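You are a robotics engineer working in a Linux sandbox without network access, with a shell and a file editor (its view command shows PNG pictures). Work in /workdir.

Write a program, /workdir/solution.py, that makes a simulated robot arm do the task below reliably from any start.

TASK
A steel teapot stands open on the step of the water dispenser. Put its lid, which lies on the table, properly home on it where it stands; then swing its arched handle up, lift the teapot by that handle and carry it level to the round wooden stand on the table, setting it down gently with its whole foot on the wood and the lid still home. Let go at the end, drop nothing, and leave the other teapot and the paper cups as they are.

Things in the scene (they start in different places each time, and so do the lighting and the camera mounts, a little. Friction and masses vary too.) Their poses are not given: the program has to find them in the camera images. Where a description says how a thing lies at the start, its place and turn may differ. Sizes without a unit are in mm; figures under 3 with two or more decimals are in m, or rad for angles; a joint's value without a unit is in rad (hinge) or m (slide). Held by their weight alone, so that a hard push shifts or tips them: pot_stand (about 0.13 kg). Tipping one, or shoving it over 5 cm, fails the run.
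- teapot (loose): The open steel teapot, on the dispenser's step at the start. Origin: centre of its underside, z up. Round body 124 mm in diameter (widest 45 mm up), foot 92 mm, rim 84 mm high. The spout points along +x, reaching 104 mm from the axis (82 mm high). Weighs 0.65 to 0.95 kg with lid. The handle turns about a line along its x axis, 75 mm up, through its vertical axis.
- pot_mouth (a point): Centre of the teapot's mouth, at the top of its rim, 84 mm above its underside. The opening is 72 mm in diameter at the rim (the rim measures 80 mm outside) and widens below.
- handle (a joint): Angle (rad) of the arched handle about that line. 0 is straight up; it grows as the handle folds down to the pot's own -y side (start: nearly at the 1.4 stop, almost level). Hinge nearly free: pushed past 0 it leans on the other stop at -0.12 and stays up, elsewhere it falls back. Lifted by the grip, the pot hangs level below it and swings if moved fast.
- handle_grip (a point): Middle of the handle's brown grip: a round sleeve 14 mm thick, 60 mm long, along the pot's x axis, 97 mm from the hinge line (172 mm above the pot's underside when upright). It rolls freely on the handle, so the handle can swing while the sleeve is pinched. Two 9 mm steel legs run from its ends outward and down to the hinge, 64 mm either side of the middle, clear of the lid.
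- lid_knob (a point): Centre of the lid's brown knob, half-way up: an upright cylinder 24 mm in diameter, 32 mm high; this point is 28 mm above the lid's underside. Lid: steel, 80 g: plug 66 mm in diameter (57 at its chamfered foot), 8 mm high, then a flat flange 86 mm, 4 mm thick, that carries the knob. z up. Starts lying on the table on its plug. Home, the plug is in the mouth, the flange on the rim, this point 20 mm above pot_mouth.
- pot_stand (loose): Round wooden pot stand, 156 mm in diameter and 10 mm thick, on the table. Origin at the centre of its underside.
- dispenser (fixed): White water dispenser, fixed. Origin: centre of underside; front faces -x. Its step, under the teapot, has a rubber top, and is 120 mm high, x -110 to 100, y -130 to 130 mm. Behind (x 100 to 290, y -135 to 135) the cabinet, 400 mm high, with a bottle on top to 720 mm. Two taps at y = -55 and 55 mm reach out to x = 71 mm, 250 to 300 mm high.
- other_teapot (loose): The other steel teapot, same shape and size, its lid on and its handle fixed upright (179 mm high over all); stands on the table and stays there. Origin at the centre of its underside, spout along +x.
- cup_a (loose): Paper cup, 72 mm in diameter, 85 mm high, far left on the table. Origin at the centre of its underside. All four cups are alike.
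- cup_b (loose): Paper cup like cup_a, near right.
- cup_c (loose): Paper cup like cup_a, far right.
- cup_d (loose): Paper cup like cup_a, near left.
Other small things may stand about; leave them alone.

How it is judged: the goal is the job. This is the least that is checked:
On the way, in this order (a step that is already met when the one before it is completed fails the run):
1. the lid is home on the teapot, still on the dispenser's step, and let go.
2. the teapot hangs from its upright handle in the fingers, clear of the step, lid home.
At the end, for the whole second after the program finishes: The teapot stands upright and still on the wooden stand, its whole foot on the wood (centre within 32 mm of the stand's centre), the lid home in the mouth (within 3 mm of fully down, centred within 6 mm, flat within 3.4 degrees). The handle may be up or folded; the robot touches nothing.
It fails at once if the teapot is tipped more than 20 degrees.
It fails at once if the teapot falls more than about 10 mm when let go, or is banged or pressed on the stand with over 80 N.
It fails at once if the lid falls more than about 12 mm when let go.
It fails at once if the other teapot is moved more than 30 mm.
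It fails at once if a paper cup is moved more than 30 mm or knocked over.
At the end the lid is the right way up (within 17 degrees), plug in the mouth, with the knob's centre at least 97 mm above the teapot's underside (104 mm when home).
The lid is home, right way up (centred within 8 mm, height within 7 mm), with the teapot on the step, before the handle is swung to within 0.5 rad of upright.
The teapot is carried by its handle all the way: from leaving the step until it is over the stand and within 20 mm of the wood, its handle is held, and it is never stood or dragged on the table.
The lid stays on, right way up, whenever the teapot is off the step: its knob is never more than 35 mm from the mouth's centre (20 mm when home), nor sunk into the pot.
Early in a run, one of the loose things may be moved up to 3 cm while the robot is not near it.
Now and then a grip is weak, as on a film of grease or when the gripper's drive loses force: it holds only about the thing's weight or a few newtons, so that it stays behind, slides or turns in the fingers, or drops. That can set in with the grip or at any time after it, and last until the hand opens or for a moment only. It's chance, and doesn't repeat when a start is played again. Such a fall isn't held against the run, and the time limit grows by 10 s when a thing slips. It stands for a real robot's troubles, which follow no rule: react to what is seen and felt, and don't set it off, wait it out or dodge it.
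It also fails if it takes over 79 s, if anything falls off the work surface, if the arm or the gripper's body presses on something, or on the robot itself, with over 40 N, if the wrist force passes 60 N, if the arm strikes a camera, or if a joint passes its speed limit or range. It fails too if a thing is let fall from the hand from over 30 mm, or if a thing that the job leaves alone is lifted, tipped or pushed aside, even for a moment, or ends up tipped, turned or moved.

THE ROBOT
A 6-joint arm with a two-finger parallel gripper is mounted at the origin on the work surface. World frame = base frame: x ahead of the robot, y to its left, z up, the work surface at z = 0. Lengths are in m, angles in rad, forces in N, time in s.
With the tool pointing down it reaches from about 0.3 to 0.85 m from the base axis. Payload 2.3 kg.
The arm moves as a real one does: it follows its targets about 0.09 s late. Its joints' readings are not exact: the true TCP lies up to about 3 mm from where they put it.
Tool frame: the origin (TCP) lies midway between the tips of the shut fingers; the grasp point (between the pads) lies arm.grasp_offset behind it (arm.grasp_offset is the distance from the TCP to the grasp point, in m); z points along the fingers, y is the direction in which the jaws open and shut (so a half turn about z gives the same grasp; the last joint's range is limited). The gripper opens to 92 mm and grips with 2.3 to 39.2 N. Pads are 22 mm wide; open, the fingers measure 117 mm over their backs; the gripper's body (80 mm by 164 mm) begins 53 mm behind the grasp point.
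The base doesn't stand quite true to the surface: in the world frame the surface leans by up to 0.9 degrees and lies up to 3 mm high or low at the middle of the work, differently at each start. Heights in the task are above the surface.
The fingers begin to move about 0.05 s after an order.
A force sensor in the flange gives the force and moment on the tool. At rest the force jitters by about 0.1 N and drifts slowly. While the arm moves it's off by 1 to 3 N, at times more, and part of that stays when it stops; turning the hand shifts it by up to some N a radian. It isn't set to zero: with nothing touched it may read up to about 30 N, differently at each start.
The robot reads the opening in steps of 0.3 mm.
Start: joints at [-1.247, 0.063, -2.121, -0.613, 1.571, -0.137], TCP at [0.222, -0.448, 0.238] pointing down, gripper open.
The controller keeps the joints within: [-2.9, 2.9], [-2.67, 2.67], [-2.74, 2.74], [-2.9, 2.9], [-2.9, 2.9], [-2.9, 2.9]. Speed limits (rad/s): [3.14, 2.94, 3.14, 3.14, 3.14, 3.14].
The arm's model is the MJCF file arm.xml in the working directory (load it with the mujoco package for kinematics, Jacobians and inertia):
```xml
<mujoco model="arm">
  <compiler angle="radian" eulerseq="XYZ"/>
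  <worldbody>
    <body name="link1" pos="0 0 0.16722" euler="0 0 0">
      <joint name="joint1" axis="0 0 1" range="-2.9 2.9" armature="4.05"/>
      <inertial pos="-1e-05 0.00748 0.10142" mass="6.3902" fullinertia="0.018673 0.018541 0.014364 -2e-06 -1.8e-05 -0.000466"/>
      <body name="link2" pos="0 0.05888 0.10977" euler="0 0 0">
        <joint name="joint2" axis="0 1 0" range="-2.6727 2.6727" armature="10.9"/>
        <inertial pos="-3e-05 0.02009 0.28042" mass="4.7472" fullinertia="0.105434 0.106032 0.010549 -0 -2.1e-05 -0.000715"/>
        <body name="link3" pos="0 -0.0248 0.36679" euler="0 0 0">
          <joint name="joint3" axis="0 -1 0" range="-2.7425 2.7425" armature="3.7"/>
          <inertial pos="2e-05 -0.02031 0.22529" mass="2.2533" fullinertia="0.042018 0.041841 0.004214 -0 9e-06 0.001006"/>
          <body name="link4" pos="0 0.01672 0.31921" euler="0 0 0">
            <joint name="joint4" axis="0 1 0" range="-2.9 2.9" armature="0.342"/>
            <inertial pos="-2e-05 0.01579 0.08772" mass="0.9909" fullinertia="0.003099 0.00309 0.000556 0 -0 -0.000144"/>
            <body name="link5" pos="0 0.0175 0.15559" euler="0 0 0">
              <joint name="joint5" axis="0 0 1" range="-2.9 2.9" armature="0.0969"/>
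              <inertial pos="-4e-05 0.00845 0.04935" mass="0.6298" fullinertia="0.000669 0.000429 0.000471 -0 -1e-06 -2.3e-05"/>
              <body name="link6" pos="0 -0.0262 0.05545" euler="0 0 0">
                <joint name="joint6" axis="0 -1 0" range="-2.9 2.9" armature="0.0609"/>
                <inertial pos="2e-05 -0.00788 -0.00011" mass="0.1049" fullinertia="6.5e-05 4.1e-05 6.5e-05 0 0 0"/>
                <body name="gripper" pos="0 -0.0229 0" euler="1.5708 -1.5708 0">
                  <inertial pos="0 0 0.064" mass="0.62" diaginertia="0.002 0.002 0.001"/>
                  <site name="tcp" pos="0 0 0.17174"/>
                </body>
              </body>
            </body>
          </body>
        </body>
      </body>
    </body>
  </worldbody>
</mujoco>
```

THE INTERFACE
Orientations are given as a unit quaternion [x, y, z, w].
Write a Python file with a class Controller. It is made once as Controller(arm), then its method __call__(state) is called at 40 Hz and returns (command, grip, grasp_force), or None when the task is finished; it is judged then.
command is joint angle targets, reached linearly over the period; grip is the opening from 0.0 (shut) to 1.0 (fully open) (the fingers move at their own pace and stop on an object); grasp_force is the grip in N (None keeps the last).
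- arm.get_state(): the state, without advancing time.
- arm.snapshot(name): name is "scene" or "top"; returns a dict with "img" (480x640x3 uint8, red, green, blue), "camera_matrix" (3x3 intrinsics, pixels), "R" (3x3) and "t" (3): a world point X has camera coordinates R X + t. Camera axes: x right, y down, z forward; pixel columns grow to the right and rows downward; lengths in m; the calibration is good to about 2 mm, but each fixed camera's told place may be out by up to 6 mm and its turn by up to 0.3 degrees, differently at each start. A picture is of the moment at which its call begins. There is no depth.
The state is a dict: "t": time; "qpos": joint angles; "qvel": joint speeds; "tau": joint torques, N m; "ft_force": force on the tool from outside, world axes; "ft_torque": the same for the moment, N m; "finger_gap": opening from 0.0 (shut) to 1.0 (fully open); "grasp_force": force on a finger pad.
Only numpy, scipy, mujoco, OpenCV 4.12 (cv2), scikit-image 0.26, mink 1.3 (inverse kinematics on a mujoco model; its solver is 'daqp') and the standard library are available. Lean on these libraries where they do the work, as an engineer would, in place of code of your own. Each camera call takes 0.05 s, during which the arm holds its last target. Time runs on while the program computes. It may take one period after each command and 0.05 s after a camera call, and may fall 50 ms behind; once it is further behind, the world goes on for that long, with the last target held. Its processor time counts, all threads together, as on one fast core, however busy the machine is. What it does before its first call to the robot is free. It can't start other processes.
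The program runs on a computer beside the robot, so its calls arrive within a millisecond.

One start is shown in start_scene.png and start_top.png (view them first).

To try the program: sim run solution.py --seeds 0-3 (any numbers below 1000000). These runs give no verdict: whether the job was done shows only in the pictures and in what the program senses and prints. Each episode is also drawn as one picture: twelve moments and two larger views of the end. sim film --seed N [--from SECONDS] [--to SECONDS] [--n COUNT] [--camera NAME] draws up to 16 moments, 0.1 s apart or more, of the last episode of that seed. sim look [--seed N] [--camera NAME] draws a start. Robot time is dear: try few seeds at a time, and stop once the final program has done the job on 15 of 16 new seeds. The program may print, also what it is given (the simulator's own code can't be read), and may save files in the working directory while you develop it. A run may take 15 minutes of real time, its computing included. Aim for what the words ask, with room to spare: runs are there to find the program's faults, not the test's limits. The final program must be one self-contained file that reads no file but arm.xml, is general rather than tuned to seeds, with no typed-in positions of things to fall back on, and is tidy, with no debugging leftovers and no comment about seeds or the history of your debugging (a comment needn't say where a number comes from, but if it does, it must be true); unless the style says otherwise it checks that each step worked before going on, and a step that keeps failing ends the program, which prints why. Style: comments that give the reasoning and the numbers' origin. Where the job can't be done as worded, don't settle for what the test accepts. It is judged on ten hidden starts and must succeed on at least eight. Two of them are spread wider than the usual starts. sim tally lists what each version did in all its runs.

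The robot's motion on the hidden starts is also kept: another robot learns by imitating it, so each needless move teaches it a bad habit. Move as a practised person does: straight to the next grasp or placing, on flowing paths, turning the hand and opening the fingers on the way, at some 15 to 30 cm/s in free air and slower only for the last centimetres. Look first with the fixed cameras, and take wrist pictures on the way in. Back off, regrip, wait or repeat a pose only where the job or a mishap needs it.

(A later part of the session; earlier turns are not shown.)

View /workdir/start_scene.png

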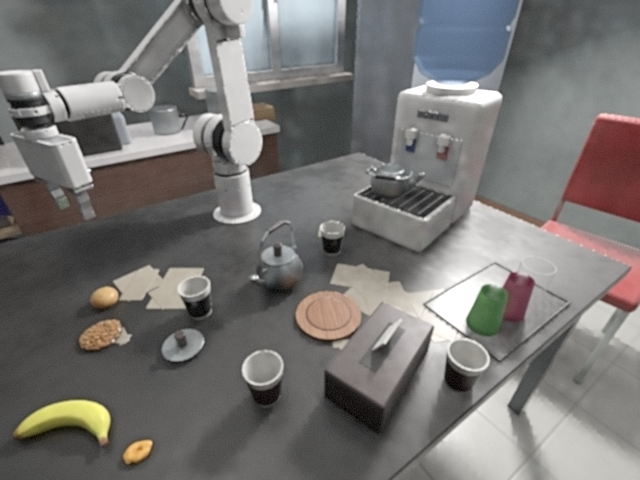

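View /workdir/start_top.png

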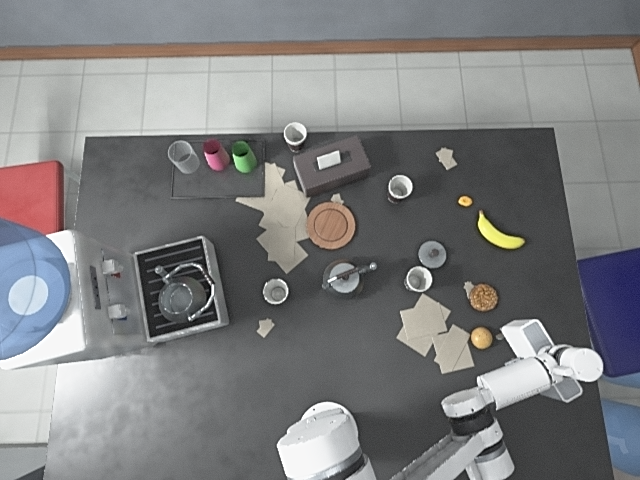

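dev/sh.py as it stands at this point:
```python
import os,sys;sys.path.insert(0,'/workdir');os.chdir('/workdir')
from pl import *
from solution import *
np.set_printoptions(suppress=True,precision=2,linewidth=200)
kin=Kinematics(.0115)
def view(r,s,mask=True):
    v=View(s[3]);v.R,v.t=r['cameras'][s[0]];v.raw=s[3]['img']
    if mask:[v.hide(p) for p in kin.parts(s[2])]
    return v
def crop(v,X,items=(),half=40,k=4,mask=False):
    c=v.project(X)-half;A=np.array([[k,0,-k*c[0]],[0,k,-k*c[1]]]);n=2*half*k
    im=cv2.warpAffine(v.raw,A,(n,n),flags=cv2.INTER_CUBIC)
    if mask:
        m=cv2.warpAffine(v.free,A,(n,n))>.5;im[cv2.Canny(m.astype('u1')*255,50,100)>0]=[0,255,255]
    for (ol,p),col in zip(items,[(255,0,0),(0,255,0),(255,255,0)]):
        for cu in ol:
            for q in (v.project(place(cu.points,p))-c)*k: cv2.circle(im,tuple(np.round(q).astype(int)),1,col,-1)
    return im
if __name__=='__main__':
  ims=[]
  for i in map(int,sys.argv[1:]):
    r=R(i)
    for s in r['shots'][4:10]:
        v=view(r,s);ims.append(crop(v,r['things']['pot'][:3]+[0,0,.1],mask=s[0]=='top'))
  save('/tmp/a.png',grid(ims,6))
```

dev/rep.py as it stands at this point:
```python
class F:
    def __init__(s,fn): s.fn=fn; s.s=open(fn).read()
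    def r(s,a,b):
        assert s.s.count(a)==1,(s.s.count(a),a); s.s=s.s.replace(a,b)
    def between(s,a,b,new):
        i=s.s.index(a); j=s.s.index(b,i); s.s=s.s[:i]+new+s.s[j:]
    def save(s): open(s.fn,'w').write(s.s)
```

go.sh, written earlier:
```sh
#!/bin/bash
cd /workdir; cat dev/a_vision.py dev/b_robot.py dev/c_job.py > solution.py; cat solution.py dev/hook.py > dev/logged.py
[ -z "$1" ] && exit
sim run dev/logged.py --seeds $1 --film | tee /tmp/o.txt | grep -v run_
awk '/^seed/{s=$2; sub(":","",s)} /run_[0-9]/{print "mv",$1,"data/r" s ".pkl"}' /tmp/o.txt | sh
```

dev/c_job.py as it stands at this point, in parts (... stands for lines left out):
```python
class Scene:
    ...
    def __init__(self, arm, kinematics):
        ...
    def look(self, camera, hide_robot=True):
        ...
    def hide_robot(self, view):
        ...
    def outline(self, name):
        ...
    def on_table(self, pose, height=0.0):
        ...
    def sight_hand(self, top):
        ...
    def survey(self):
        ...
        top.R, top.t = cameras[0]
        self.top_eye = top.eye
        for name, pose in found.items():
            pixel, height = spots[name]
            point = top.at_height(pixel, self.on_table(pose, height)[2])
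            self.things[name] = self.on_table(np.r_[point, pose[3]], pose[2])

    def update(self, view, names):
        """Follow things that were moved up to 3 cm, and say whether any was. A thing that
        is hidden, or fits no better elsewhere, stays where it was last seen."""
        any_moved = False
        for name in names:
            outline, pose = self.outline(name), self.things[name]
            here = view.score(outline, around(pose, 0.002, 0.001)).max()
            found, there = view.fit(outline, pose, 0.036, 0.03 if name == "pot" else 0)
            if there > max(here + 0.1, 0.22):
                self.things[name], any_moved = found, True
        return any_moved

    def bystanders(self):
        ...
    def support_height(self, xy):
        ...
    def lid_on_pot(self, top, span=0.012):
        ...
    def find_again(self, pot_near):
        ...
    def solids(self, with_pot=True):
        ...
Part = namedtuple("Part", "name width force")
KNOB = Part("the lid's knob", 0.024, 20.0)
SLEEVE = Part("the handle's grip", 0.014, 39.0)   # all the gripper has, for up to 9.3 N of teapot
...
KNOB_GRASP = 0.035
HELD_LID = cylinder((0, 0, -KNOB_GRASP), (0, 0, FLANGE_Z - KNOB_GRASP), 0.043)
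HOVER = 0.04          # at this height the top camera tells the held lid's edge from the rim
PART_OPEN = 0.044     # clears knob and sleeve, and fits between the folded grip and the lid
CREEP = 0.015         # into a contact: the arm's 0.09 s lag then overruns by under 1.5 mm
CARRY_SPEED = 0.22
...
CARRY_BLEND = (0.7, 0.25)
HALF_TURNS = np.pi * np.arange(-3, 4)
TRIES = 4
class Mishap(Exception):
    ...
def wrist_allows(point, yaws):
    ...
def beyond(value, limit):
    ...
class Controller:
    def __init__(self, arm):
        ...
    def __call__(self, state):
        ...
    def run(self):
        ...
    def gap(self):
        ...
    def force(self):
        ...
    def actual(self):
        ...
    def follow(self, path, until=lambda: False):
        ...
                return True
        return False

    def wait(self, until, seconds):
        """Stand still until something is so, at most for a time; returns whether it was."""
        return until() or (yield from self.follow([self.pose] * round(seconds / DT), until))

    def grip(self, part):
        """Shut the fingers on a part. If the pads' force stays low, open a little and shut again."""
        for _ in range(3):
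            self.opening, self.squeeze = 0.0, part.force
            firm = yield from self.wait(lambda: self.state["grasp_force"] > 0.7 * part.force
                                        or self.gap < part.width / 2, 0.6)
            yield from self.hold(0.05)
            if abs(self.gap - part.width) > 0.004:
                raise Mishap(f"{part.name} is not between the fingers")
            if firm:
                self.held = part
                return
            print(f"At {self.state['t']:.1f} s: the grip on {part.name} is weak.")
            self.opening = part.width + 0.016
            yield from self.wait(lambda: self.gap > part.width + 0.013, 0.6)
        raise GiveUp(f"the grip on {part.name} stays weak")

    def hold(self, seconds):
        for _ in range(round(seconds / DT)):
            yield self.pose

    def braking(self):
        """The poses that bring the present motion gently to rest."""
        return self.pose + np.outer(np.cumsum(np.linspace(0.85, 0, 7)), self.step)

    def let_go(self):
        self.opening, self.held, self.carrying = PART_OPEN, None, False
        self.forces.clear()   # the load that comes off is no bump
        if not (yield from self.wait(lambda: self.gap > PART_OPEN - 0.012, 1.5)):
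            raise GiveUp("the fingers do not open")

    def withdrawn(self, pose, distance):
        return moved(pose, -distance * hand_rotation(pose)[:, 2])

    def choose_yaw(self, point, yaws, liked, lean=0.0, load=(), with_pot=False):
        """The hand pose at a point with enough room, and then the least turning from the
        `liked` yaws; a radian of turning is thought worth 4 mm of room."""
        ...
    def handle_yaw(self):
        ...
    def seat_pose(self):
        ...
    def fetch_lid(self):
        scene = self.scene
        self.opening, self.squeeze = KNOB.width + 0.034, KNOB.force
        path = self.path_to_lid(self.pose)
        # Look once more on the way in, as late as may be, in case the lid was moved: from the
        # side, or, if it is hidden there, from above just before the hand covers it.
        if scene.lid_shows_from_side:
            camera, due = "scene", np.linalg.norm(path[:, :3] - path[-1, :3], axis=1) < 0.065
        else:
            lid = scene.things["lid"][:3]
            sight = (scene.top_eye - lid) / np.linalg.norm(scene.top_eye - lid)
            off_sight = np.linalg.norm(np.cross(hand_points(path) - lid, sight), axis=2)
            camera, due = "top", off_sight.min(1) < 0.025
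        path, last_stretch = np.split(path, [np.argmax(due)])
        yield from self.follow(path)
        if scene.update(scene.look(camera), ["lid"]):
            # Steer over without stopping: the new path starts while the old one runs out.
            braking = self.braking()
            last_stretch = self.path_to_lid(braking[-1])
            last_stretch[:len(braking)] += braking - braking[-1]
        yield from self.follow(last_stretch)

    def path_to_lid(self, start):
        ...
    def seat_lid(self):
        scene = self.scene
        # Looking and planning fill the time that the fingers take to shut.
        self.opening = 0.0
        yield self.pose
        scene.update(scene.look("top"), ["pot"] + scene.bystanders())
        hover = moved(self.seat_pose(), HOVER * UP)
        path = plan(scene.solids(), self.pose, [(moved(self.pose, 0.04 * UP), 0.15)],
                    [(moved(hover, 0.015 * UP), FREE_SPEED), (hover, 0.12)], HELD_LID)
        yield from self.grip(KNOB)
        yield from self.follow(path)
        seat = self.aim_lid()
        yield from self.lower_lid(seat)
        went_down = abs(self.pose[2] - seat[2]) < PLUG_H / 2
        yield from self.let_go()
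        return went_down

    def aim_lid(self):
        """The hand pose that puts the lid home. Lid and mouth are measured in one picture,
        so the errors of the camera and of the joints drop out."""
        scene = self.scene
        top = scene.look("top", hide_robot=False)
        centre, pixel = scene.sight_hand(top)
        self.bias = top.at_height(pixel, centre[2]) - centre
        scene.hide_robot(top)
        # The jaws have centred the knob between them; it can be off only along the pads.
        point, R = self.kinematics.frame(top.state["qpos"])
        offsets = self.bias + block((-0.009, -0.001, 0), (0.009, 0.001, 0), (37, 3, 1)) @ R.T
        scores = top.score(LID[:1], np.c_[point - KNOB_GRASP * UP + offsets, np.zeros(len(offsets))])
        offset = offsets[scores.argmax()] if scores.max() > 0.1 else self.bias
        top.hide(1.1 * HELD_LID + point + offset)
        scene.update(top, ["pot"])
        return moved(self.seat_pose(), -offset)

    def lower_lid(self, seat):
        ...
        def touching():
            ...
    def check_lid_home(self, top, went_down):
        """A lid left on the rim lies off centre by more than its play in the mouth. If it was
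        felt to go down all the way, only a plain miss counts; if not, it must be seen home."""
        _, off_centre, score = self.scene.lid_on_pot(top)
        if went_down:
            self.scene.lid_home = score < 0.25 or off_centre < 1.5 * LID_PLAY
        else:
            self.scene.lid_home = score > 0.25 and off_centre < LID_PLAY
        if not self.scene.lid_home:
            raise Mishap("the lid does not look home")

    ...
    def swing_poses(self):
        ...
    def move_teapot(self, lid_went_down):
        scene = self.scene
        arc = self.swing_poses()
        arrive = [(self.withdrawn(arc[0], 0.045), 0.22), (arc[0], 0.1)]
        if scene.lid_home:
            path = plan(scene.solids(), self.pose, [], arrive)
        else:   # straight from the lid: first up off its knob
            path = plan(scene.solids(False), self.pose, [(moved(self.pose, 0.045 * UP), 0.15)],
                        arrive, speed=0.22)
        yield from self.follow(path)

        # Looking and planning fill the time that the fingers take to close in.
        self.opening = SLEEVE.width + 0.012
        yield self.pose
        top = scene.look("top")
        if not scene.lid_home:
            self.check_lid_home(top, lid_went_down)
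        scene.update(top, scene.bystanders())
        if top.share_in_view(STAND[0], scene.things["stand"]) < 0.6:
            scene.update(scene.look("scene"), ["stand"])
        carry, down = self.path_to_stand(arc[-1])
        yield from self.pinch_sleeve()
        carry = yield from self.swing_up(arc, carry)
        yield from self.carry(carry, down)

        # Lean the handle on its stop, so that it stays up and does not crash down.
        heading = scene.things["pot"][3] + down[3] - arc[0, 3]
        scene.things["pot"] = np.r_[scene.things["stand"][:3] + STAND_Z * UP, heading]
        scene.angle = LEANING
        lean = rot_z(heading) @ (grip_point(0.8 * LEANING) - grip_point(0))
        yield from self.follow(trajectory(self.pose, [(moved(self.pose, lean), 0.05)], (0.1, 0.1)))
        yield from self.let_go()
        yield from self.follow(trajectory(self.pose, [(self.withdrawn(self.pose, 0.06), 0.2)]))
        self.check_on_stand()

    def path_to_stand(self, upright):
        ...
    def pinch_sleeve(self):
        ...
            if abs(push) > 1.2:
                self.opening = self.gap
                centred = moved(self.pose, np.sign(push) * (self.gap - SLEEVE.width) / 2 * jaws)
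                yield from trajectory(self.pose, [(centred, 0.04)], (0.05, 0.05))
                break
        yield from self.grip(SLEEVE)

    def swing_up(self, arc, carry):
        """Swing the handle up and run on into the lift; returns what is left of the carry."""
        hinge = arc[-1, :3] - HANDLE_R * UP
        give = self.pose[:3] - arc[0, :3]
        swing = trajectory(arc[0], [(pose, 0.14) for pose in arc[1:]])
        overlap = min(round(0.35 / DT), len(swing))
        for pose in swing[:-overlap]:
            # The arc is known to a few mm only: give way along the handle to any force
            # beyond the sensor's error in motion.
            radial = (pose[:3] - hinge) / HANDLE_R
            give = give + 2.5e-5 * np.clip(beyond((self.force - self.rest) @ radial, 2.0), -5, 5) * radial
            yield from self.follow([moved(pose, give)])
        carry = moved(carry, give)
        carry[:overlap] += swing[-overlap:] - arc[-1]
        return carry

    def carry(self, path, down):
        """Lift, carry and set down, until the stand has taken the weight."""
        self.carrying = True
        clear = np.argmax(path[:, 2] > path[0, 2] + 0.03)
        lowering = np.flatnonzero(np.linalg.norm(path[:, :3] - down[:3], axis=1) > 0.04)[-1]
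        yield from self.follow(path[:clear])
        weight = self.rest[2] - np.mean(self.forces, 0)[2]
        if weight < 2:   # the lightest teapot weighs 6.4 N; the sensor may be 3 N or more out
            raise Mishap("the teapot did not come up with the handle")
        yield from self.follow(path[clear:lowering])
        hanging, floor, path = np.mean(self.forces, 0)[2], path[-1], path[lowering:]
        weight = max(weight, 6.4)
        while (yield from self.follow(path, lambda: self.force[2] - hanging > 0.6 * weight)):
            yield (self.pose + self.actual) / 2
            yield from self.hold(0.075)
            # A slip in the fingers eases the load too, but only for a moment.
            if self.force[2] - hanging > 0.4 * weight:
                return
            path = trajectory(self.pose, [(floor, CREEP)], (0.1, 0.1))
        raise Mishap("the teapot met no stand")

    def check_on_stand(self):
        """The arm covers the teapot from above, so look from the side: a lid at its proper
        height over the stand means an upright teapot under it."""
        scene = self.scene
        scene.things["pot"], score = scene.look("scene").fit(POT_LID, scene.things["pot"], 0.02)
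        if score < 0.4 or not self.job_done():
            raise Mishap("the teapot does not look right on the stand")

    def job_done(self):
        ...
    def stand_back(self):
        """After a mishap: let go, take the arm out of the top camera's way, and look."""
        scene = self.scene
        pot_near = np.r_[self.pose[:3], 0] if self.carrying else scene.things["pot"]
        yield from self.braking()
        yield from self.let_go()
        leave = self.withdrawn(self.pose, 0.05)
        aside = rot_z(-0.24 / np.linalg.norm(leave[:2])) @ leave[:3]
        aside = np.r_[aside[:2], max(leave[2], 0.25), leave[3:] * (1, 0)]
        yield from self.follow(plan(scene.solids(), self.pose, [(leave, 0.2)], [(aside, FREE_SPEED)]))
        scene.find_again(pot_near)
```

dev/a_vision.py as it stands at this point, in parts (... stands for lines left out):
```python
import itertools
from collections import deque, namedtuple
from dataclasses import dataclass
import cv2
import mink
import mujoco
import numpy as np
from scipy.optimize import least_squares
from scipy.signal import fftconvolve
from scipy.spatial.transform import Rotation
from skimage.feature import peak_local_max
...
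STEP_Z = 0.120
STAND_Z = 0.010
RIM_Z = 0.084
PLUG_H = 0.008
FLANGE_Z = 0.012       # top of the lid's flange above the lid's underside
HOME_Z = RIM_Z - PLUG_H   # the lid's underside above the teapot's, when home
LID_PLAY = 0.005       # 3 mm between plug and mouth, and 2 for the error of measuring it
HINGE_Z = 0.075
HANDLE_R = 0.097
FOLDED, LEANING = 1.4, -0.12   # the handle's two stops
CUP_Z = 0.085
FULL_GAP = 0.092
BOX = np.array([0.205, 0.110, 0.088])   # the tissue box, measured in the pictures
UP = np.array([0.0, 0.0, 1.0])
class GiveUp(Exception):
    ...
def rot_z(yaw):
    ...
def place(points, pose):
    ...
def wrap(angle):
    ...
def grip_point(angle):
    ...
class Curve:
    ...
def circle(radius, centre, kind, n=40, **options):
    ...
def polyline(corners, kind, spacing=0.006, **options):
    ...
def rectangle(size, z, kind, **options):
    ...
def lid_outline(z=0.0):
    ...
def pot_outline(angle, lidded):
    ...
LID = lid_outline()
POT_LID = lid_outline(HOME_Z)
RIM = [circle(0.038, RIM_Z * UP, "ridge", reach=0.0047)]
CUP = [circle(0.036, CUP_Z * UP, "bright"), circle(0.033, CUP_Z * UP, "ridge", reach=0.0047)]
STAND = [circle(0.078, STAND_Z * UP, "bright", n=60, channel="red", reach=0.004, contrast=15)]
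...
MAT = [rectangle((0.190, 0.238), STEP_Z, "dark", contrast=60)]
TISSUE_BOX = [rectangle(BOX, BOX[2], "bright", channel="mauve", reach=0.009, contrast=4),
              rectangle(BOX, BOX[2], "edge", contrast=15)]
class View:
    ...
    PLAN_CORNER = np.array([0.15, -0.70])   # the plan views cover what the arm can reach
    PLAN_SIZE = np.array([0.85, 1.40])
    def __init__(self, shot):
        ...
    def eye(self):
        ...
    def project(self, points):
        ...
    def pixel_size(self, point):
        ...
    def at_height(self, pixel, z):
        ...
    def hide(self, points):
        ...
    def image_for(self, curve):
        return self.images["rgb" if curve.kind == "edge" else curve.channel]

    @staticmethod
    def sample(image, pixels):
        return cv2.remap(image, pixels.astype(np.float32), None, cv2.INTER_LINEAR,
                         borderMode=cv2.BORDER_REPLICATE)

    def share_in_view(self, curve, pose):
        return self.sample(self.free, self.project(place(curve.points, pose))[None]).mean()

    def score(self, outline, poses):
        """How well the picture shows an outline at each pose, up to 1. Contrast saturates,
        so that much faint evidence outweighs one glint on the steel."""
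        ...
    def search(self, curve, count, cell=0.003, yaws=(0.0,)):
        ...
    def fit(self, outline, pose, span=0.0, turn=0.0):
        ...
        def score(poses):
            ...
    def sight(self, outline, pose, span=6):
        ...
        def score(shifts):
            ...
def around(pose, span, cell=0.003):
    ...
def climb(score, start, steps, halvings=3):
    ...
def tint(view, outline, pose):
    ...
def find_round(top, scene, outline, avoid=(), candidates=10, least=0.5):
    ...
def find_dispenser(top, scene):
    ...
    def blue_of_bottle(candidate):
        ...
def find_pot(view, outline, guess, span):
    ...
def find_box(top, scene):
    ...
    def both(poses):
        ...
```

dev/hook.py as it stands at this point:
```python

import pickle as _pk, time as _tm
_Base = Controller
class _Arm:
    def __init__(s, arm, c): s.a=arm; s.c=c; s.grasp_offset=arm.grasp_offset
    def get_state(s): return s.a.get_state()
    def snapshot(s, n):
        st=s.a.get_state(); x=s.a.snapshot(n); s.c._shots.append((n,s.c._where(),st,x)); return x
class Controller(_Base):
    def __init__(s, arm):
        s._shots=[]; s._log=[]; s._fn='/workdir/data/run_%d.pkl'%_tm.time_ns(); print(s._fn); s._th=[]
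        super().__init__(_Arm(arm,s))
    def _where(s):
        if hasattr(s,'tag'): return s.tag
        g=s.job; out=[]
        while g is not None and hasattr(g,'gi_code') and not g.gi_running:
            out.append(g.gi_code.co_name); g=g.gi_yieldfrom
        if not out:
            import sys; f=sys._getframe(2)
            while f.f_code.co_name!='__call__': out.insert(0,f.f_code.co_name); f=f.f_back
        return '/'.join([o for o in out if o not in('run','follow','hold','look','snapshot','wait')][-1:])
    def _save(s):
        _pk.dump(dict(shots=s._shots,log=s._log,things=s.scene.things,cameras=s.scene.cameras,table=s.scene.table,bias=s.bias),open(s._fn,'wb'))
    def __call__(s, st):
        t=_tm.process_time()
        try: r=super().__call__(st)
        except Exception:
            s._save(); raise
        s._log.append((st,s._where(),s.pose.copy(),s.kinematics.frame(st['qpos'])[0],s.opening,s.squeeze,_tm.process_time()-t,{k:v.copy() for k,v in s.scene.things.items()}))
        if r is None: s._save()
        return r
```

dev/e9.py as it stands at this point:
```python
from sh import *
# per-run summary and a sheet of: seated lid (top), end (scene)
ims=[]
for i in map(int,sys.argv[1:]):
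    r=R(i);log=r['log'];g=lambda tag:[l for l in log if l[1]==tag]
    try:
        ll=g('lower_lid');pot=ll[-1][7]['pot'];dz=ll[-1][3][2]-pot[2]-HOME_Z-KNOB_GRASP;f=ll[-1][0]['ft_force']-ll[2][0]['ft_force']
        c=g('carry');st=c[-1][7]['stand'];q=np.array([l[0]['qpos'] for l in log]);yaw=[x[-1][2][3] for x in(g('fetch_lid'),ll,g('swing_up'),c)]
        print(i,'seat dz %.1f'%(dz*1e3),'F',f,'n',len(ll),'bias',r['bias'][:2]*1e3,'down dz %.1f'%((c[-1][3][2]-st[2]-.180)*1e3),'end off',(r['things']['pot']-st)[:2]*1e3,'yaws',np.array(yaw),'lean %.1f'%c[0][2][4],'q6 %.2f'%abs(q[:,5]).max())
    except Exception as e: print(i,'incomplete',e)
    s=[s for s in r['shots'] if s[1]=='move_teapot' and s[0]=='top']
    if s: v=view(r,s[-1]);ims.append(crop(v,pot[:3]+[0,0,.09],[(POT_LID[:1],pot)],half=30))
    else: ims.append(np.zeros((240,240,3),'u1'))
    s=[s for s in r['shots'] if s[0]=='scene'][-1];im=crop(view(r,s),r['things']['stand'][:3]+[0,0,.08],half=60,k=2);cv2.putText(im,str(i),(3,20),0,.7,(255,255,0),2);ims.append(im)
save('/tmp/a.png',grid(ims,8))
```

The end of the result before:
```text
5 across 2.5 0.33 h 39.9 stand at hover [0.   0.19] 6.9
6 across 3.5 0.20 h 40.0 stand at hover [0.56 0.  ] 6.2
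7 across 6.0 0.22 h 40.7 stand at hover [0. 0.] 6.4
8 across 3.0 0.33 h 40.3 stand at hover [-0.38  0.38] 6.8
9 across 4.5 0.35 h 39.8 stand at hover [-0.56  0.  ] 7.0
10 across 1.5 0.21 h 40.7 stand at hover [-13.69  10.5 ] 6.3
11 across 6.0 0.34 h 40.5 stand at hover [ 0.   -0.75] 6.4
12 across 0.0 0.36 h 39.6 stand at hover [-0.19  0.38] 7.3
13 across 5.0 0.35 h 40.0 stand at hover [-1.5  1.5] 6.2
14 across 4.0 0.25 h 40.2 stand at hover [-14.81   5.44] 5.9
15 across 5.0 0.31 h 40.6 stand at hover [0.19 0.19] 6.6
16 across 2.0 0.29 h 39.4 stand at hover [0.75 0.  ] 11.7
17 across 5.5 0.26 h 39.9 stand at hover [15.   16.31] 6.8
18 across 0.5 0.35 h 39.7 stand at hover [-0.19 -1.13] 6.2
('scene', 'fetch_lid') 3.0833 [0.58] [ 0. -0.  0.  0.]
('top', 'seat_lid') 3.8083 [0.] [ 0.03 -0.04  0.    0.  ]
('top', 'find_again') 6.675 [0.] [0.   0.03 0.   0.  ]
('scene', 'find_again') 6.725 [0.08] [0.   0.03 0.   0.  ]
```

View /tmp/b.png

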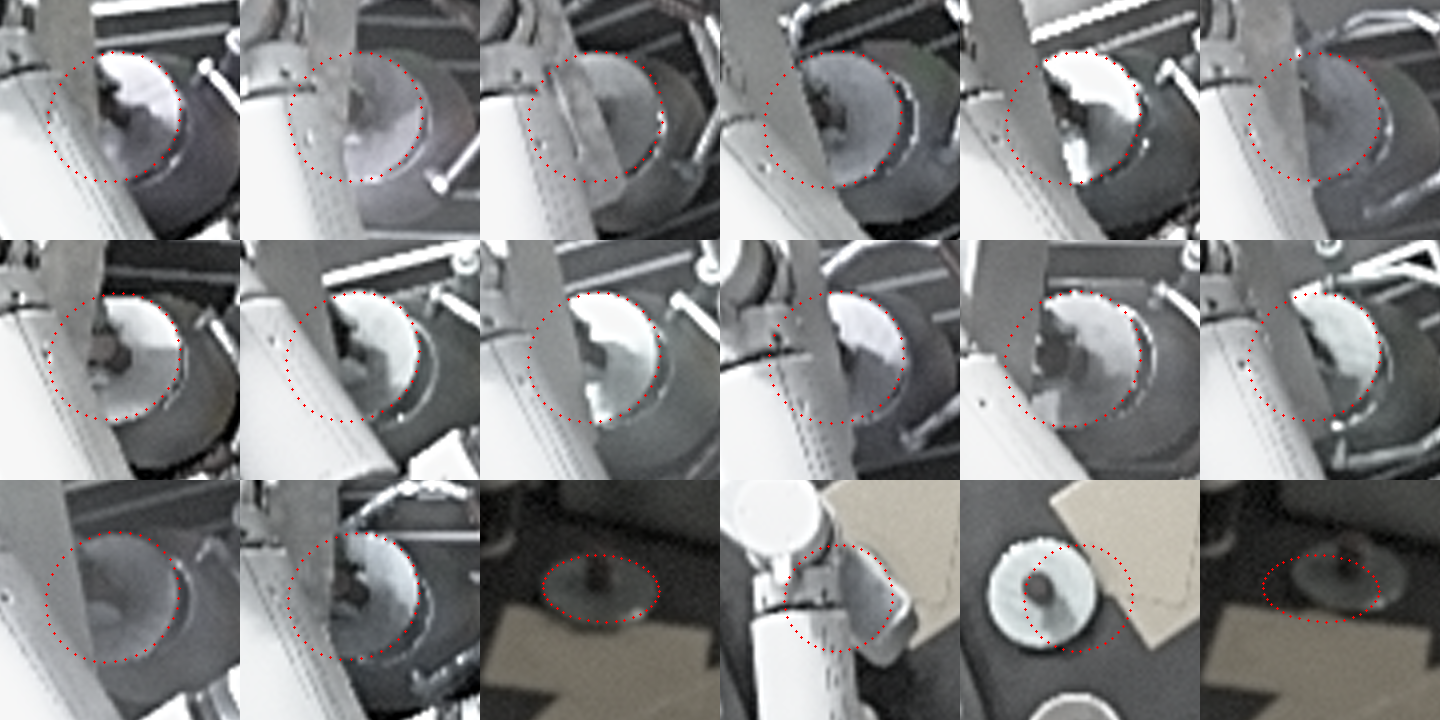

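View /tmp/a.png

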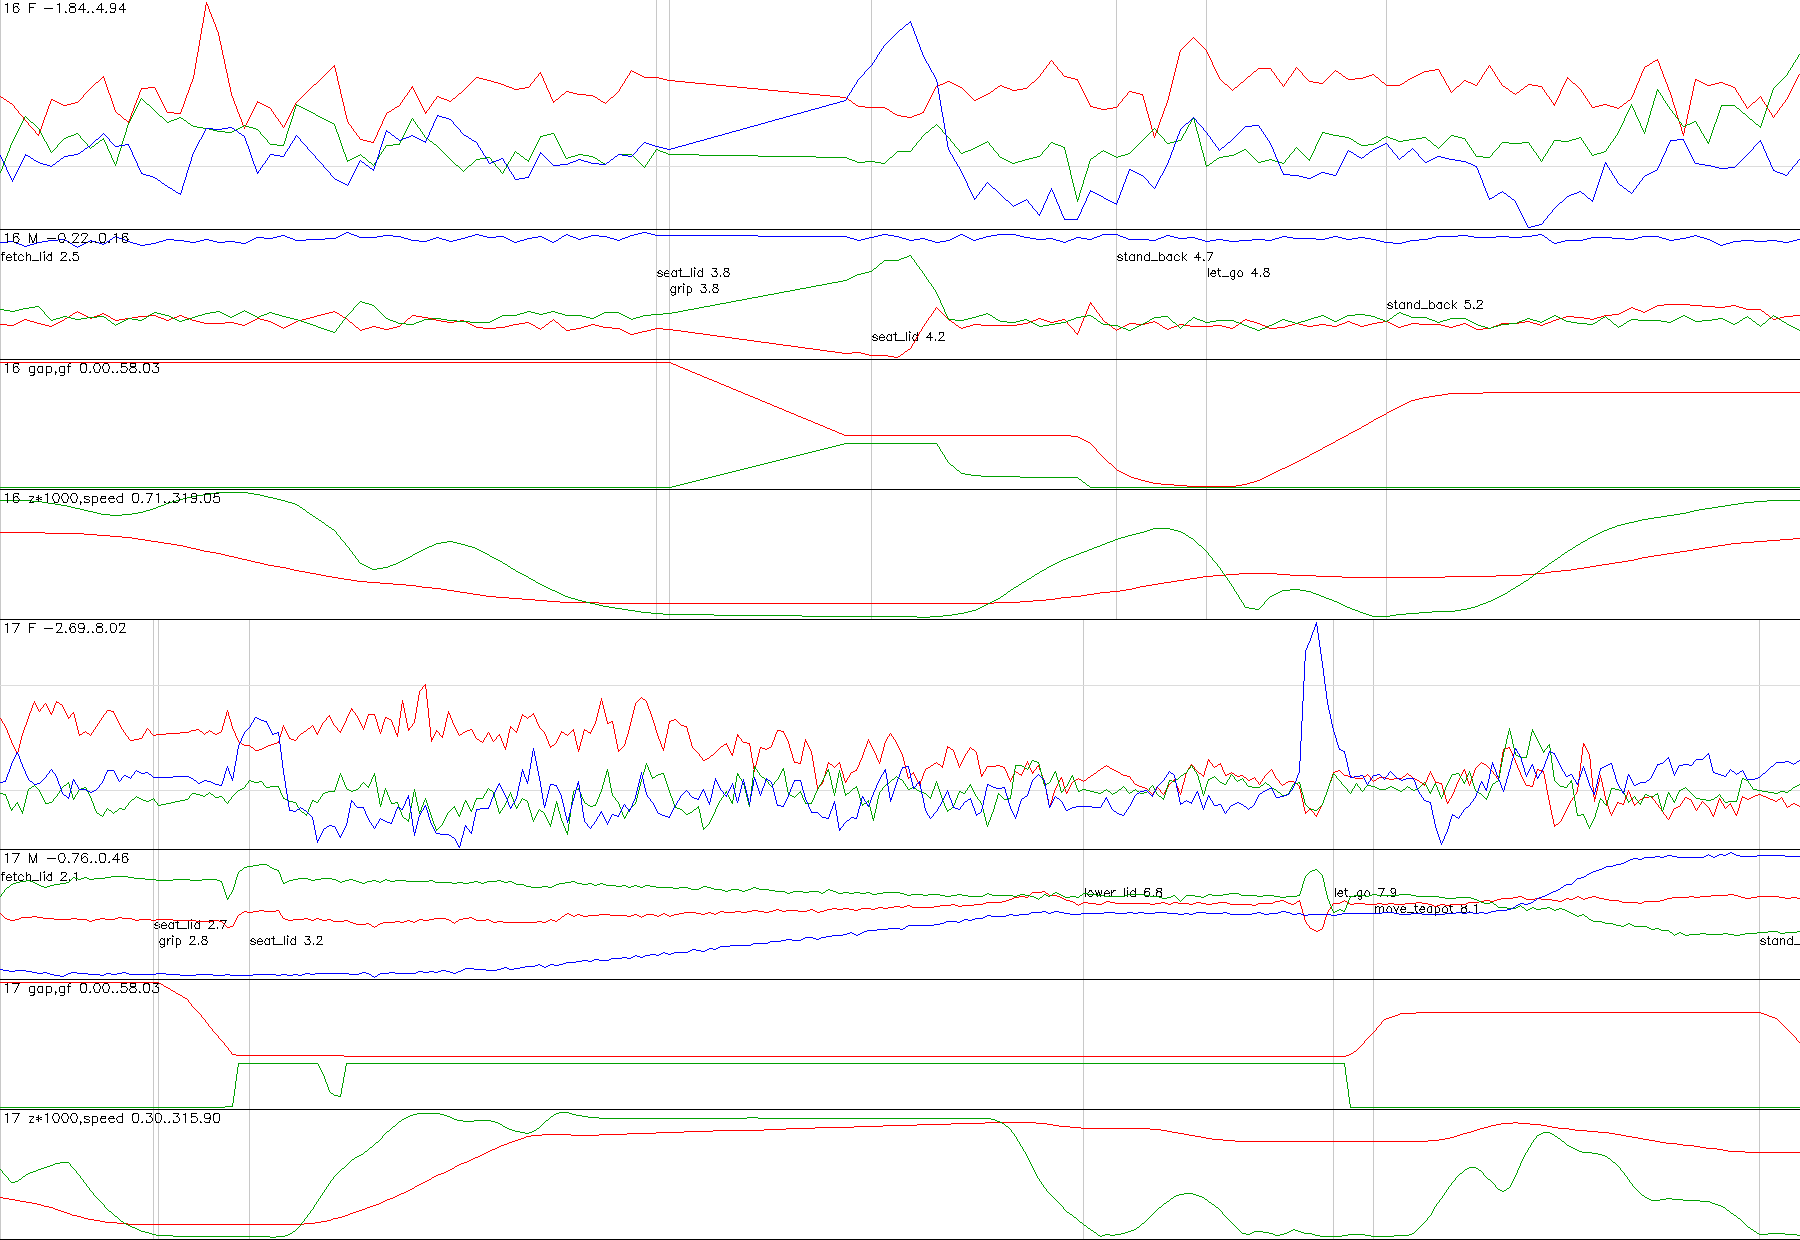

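```bash
cd /workdir/dev; cat > e11.py <<'E'
from sh import *
D={}
for i in range(5,19):
    r=R(i)
    for s in r['shots']:
        if s[0]!='top':continue
        v=view(r,s,False);ol,c=kin.hand_outline(v,s[2]['qpos']);row=[]
        for k in(0,1):
            sh,q=v.sight(ol[k:k+1],np.r_[c,0],4);row+=list((v.at_height(v.project(c)+sh,c[2])-c)[:2]*1e3)
        D.setdefault(s[1],[]).append(row)
    ps=[l for l in r['log'] if l[1]=='pinch_sleeve'];g=[l for l in r['log'] if l[1]=='swing_up']
    f=[l[0]['ft_force'] for l in r['log'] if l[1] in('pinch_sleeve','grip') and l[0]['t']>ps[0][0]['t']]
    print(i,'pinch shift',(ps[-1][2]-ps[0][2])[:3]*1e3,'F after',f[-1]-f[8], 'swing give z/lat',(g[0][2]-ps[-1][2])[:3]*1e3)
for k,v in D.items():print(k,len(v),np.median(v,0),np.std(v,0))
E
python e11.py
```

```text
5 pinch shift [0. 0. 0.] F after [ 2.18  3.09 -0.87] swing give z/lat [0.04 0.03 0.05]
6 pinch shift [0. 0. 0.] F after [-1.75  1.19  0.92] swing give z/lat [-0.01  0.01  0.06]
7 pinch shift [0. 0. 0.] F after [-2.45  2.67 -0.05] swing give z/lat [-0.04  0.01  0.05]
8 pinch shift [-2.02  0.85  0.68] F after [ 0.83  0.33 -0.4 ] swing give z/lat [-0.01  0.    0.06]
9 pinch shift [0. 0. 0.] F after [ 2.62  1.83 -1.02] swing give z/lat [0.03 0.02 0.05]
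10 pinch shift [0. 0. 0.] F after [-0.39  1.8  -0.35] swing give z/lat [-0.01  0.01  0.06]
11 pinch shift [2.19 1.71 0.  ] F after [ 3.15  1.84 -1.57] swing give z/lat [0.04 0.03 0.05]
12 pinch shift [0. 0. 0.] F after [0.73 1.44 0.51] swing give z/lat [0.01 0.01 0.06]
13 pinch shift [0. 0. 0.] F after [ 2.19  3.18 -0.42] swing give z/lat [0.04 0.04 0.05]
14 pinch shift [0. 0. 0.] F after [-0.96  0.18  1.53] swing give z/lat [-0.01  0.01  0.06]
15 pinch shift [0. 0. 0.] F after [1.65 1.27 0.58] swing give z/lat [0.02 0.02 0.05]
16 pinch shift [-0.5   2.2   0.46] F after [0.72 0.16 0.38] swing give z/lat [-0.    0.01  0.06]
17 pinch shift [0. 0. 0.] F after [0.62 1.08 0.73] swing give z/lat [0.01 0.01 0.06]
18 pinch shift [-1.34  1.51  1.1 ] F after [-1.31  1.5  -0.06] swing give z/lat [-0.01  0.01  0.06]
survey 14 [0.25 0.11 0.3  1.17] [0.29 0.38 0.58 0.62]
seat_lid 15 [ 0.3   1.66 -2.36  2.93] [1.42 1.89 1.97 1.47]
aim_lid 14 [-2.66  1.24 -2.23  2.41] [1.56 1.35 2.31 2.04]
move_teapot 15 [-2.04  1.06 -2.61  3.15] [1.76 1.75 2.78 1.83]
find_again 2 [-1.79  1.82 -3.17  3.  ] [1.16 1.3  2.36 0.51]
```

```bash
cd /workdir/dev; python - <<'E'
from rep import F
f=F('c_job.py')
f.between("    def grip(self","    def hold(",'''    def grip(self, part):
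        """Shut the fingers on a part, and give the pads' force time to build."""
        self.opening, self.squeeze = 0.0, part.force
        yield from self.wait(lambda: self.state["grasp_force"] > 0.7 * part.force
                             or self.gap < part.width / 2, 0.6)
        yield from self.hold(0.05)
        if abs(self.gap - part.width) > 0.004:
            raise Mishap(f"{part.name} is not between the fingers")
        self.held = part

    def lift(self, base, path, first_try=None):
        """Take the held thing 3 cm up along a path from `base`; returns the rest of the path.
        If the pads' force fails on the way, put the thing back and grip it afresh."""
        part, clear = self.held, np.argmax(path[:, 2] > base[2] + 0.03)

        def weak():
            return self.state["grasp_force"] < 0.5 * part.force
        for attempt in [path if first_try is None else first_try] + [path] * (TRIES - 1):
            if not weak() and not (yield from self.follow(attempt[:clear], weak)):
                return path[clear:]
            print(f"At {self.state['t']:.1f} s: the grip on {part.name} is weak.")
            yield from self.follow(self.braking())
            # It may have slid down in the fingers, so feel for its support.
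            legs = [(moved(base, 0.01 * UP), 0.08)] if self.pose[2] > base[2] + 0.01 else []
            yield from self.follow(trajectory(self.pose, legs + [(base, 0.025)], (0.1, 0.1)),
                                   lambda: self.force[2] - self.rest[2] > 3)
            yield from self.let_go(part.width + 0.016)
            yield from self.follow(trajectory(self.pose, [(base, 0.08)], (0.1, 0.1)))
            yield from self.grip(part)
        raise GiveUp(f"the grip on {part.name} stays weak")

''')
f.between("    def let_go","    def withdrawn",'''    def let_go(self, opening=PART_OPEN):
        self.opening, self.held = opening, None
        for _ in range(round(1.5 / DT)):
            yield self.pose
            if self.gap > opening - 0.006:
                self.forces.extend([self.force] * 6)   # the load that came off is no bump
                return
        raise GiveUp("the fingers do not open")

''')
f.r('''        self.opening = 0.0
        yield self.pose
''','''        self.opening, self.rest = 0.0, np.mean(self.forces, 0)
        yield self.pose
''')
f.r('''        yield from self.grip(KNOB)
        yield from self.follow(path)
''','''        yield from self.grip(KNOB)
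        path = yield from self.lift(self.pose, path)
        yield from self.follow(path)
''')
f.r('''        carry = yield from self.swing_up(arc, carry)
        yield from self.carry(carry, down)
''','''        carry = yield from self.swing_and_lift(arc, carry)
        yield from self.carry(carry, down)
''')
f.r("def swing_up(","def swing_and_lift(")
f.r('''        carry = moved(carry, give)
        carry[:overlap] += swing[-overlap:] - arc[-1]
        return carry
''','''        carry = moved(carry, give)
        flowing = carry.copy()
        flowing[:overlap] += swing[-overlap:] - arc[-1]
        return (yield from self.lift(moved(arc[-1], give), carry, flowing))
''')
f.r('''"""Lift, carry and set down,''','''"""Carry the teapot and set it down,''')
f.r("        clear = np.argmax(path[:, 2] > path[0, 2] + 0.03)\n","")
f.r("        yield from self.follow(path[:clear])\n","")
f.r("path[clear:lowering]","path[:lowering]")
f.r('''        pot_near = np.r_[self.pose[:3], 0] if self.carrying else scene.things["pot"]
''','''        pot_near = np.r_[self.pose[:3], 0] if self.carrying else scene.things["pot"]
        self.carrying = False
''')
f.r('''            here = view.score(''','''            if view.share_in_view(outline, pose) < least_share:
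                continue
            here = view.score(''')
f.r("def update(self, view, names):","def update(self, view, names, least_share=0.6):")
f.r("max(here + 0.1, 0.22)","max(here + 0.1, 0.25)")
f.r('scene.update(top, ["pot"])','scene.update(top, ["pot"], least_share=0.25)')
f.r('scene.look(camera), ["lid"])','scene.look(camera), ["lid"], least_share=0.3)')
f.r("share_in_view(STAND[0],","share_in_view(STAND,")
f.r("score < 0.25 or off_centre","score < 0.2 or off_centre");f.r("score > 0.25 and","score > 0.2 and")
f.r("block((-0.009, -0.001, 0), (0.009, 0.001, 0), (37, 3, 1))","block((-0.01, -0.001, 0), (0.01, 0.001, 0), (41, 3, 1))")
f.r('''        scene.things["pot"], score = scene.look("scene").fit(''','''        side = scene.look("scene")
        scene.update(side, ["stand"])
        scene.things["pot"], score = side.fit(''')
f.save()
f=F('a_vision.py')
f.between("    def share_in_view","    def score",'''    def share_in_view(self, outline, pose):
        points = place(np.vstack([curve.points for curve in outline]), pose)
        return self.sample(self.free, self.project(points)[None]).mean()

''')
f.save()
f=F('hook.py')
f.r("        if r is None: s._save()\n","""        if r is None: s._save()
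        elif _FAULT:
            w,delay,dur,force,skip=_FAULT
            if s._log[-1][1]==w and (s.held is SLEEVE)==skip and not hasattr(s,'_t0'): s._t0=st['t']+delay
            if hasattr(s,'_t0') and s._t0<=st['t']<s._t0+dur:
                if s.held is None: s._t0=-99
                else: r=(r[0],r[1],force) if force else (r[0],0.5,r[2])
""")
f.r("_Base = Controller","_Base = Controller\n_FAULT=eval(open('/workdir/dev/fault.txt').read())")
f.save()
E
sed -i "s/g('swing_up')/g('swing_and_lift')/" e9.py
echo "('lift',0.45,9,2.3,True)" > fault.txt; ./go.sh 19;  echo "('swing_and_lift',0.3,9,0,True)" > fault.txt; ./go.sh 20; echo "('lift',0.25,0.15,2.3,False)" > fault.txt; ./go.sh 21;  python pl.py 19 20 21
```

View /tmp/a.png

```text
seed 19: ran (21.49 s, 0.44 s of it while the program computed)
  peaks (forces smoothed over 0.04 s; joint_speed as a share of its limit): {'wrist_N': 11.67, 'joint_speed': 0.49}
  printed:
    At 2.9 s: the grip on the lid's knob is weak.
    At 13.3 s: the grip on the handle's grip is weak.
seed 19 drawn, picture: /workdir/pics/film_42_19.png
1 run
seed 20: ran (28.61 s, 1.28 s of it while the program computed)
  peaks (forces smoothed over 0.04 s; joint_speed as a share of its limit): {'wrist_N': 7.69, 'joint_speed': 0.25}
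  printed:
    At 9.7 s: the lid does not look home.
    At 15.3 s: the grip on the handle's grip is weak.
    At 16.7 s: the handle's grip is not between the fingers.
seed 20 drawn, picture: /workdir/pics/film_43_20.png
1 run
seed 21: ran (20.19 s, 0.27 s of it while the program computed)
  peaks (forces smoothed over 0.04 s; joint_speed as a share of its limit): {'wrist_N': 7.67, 'joint_speed': 0.52}
  printed:
    At 3.2 s: the grip on the lid's knob is weak.
seed 21 drawn, picture: /workdir/pics/film_44_21.png
1 run
```

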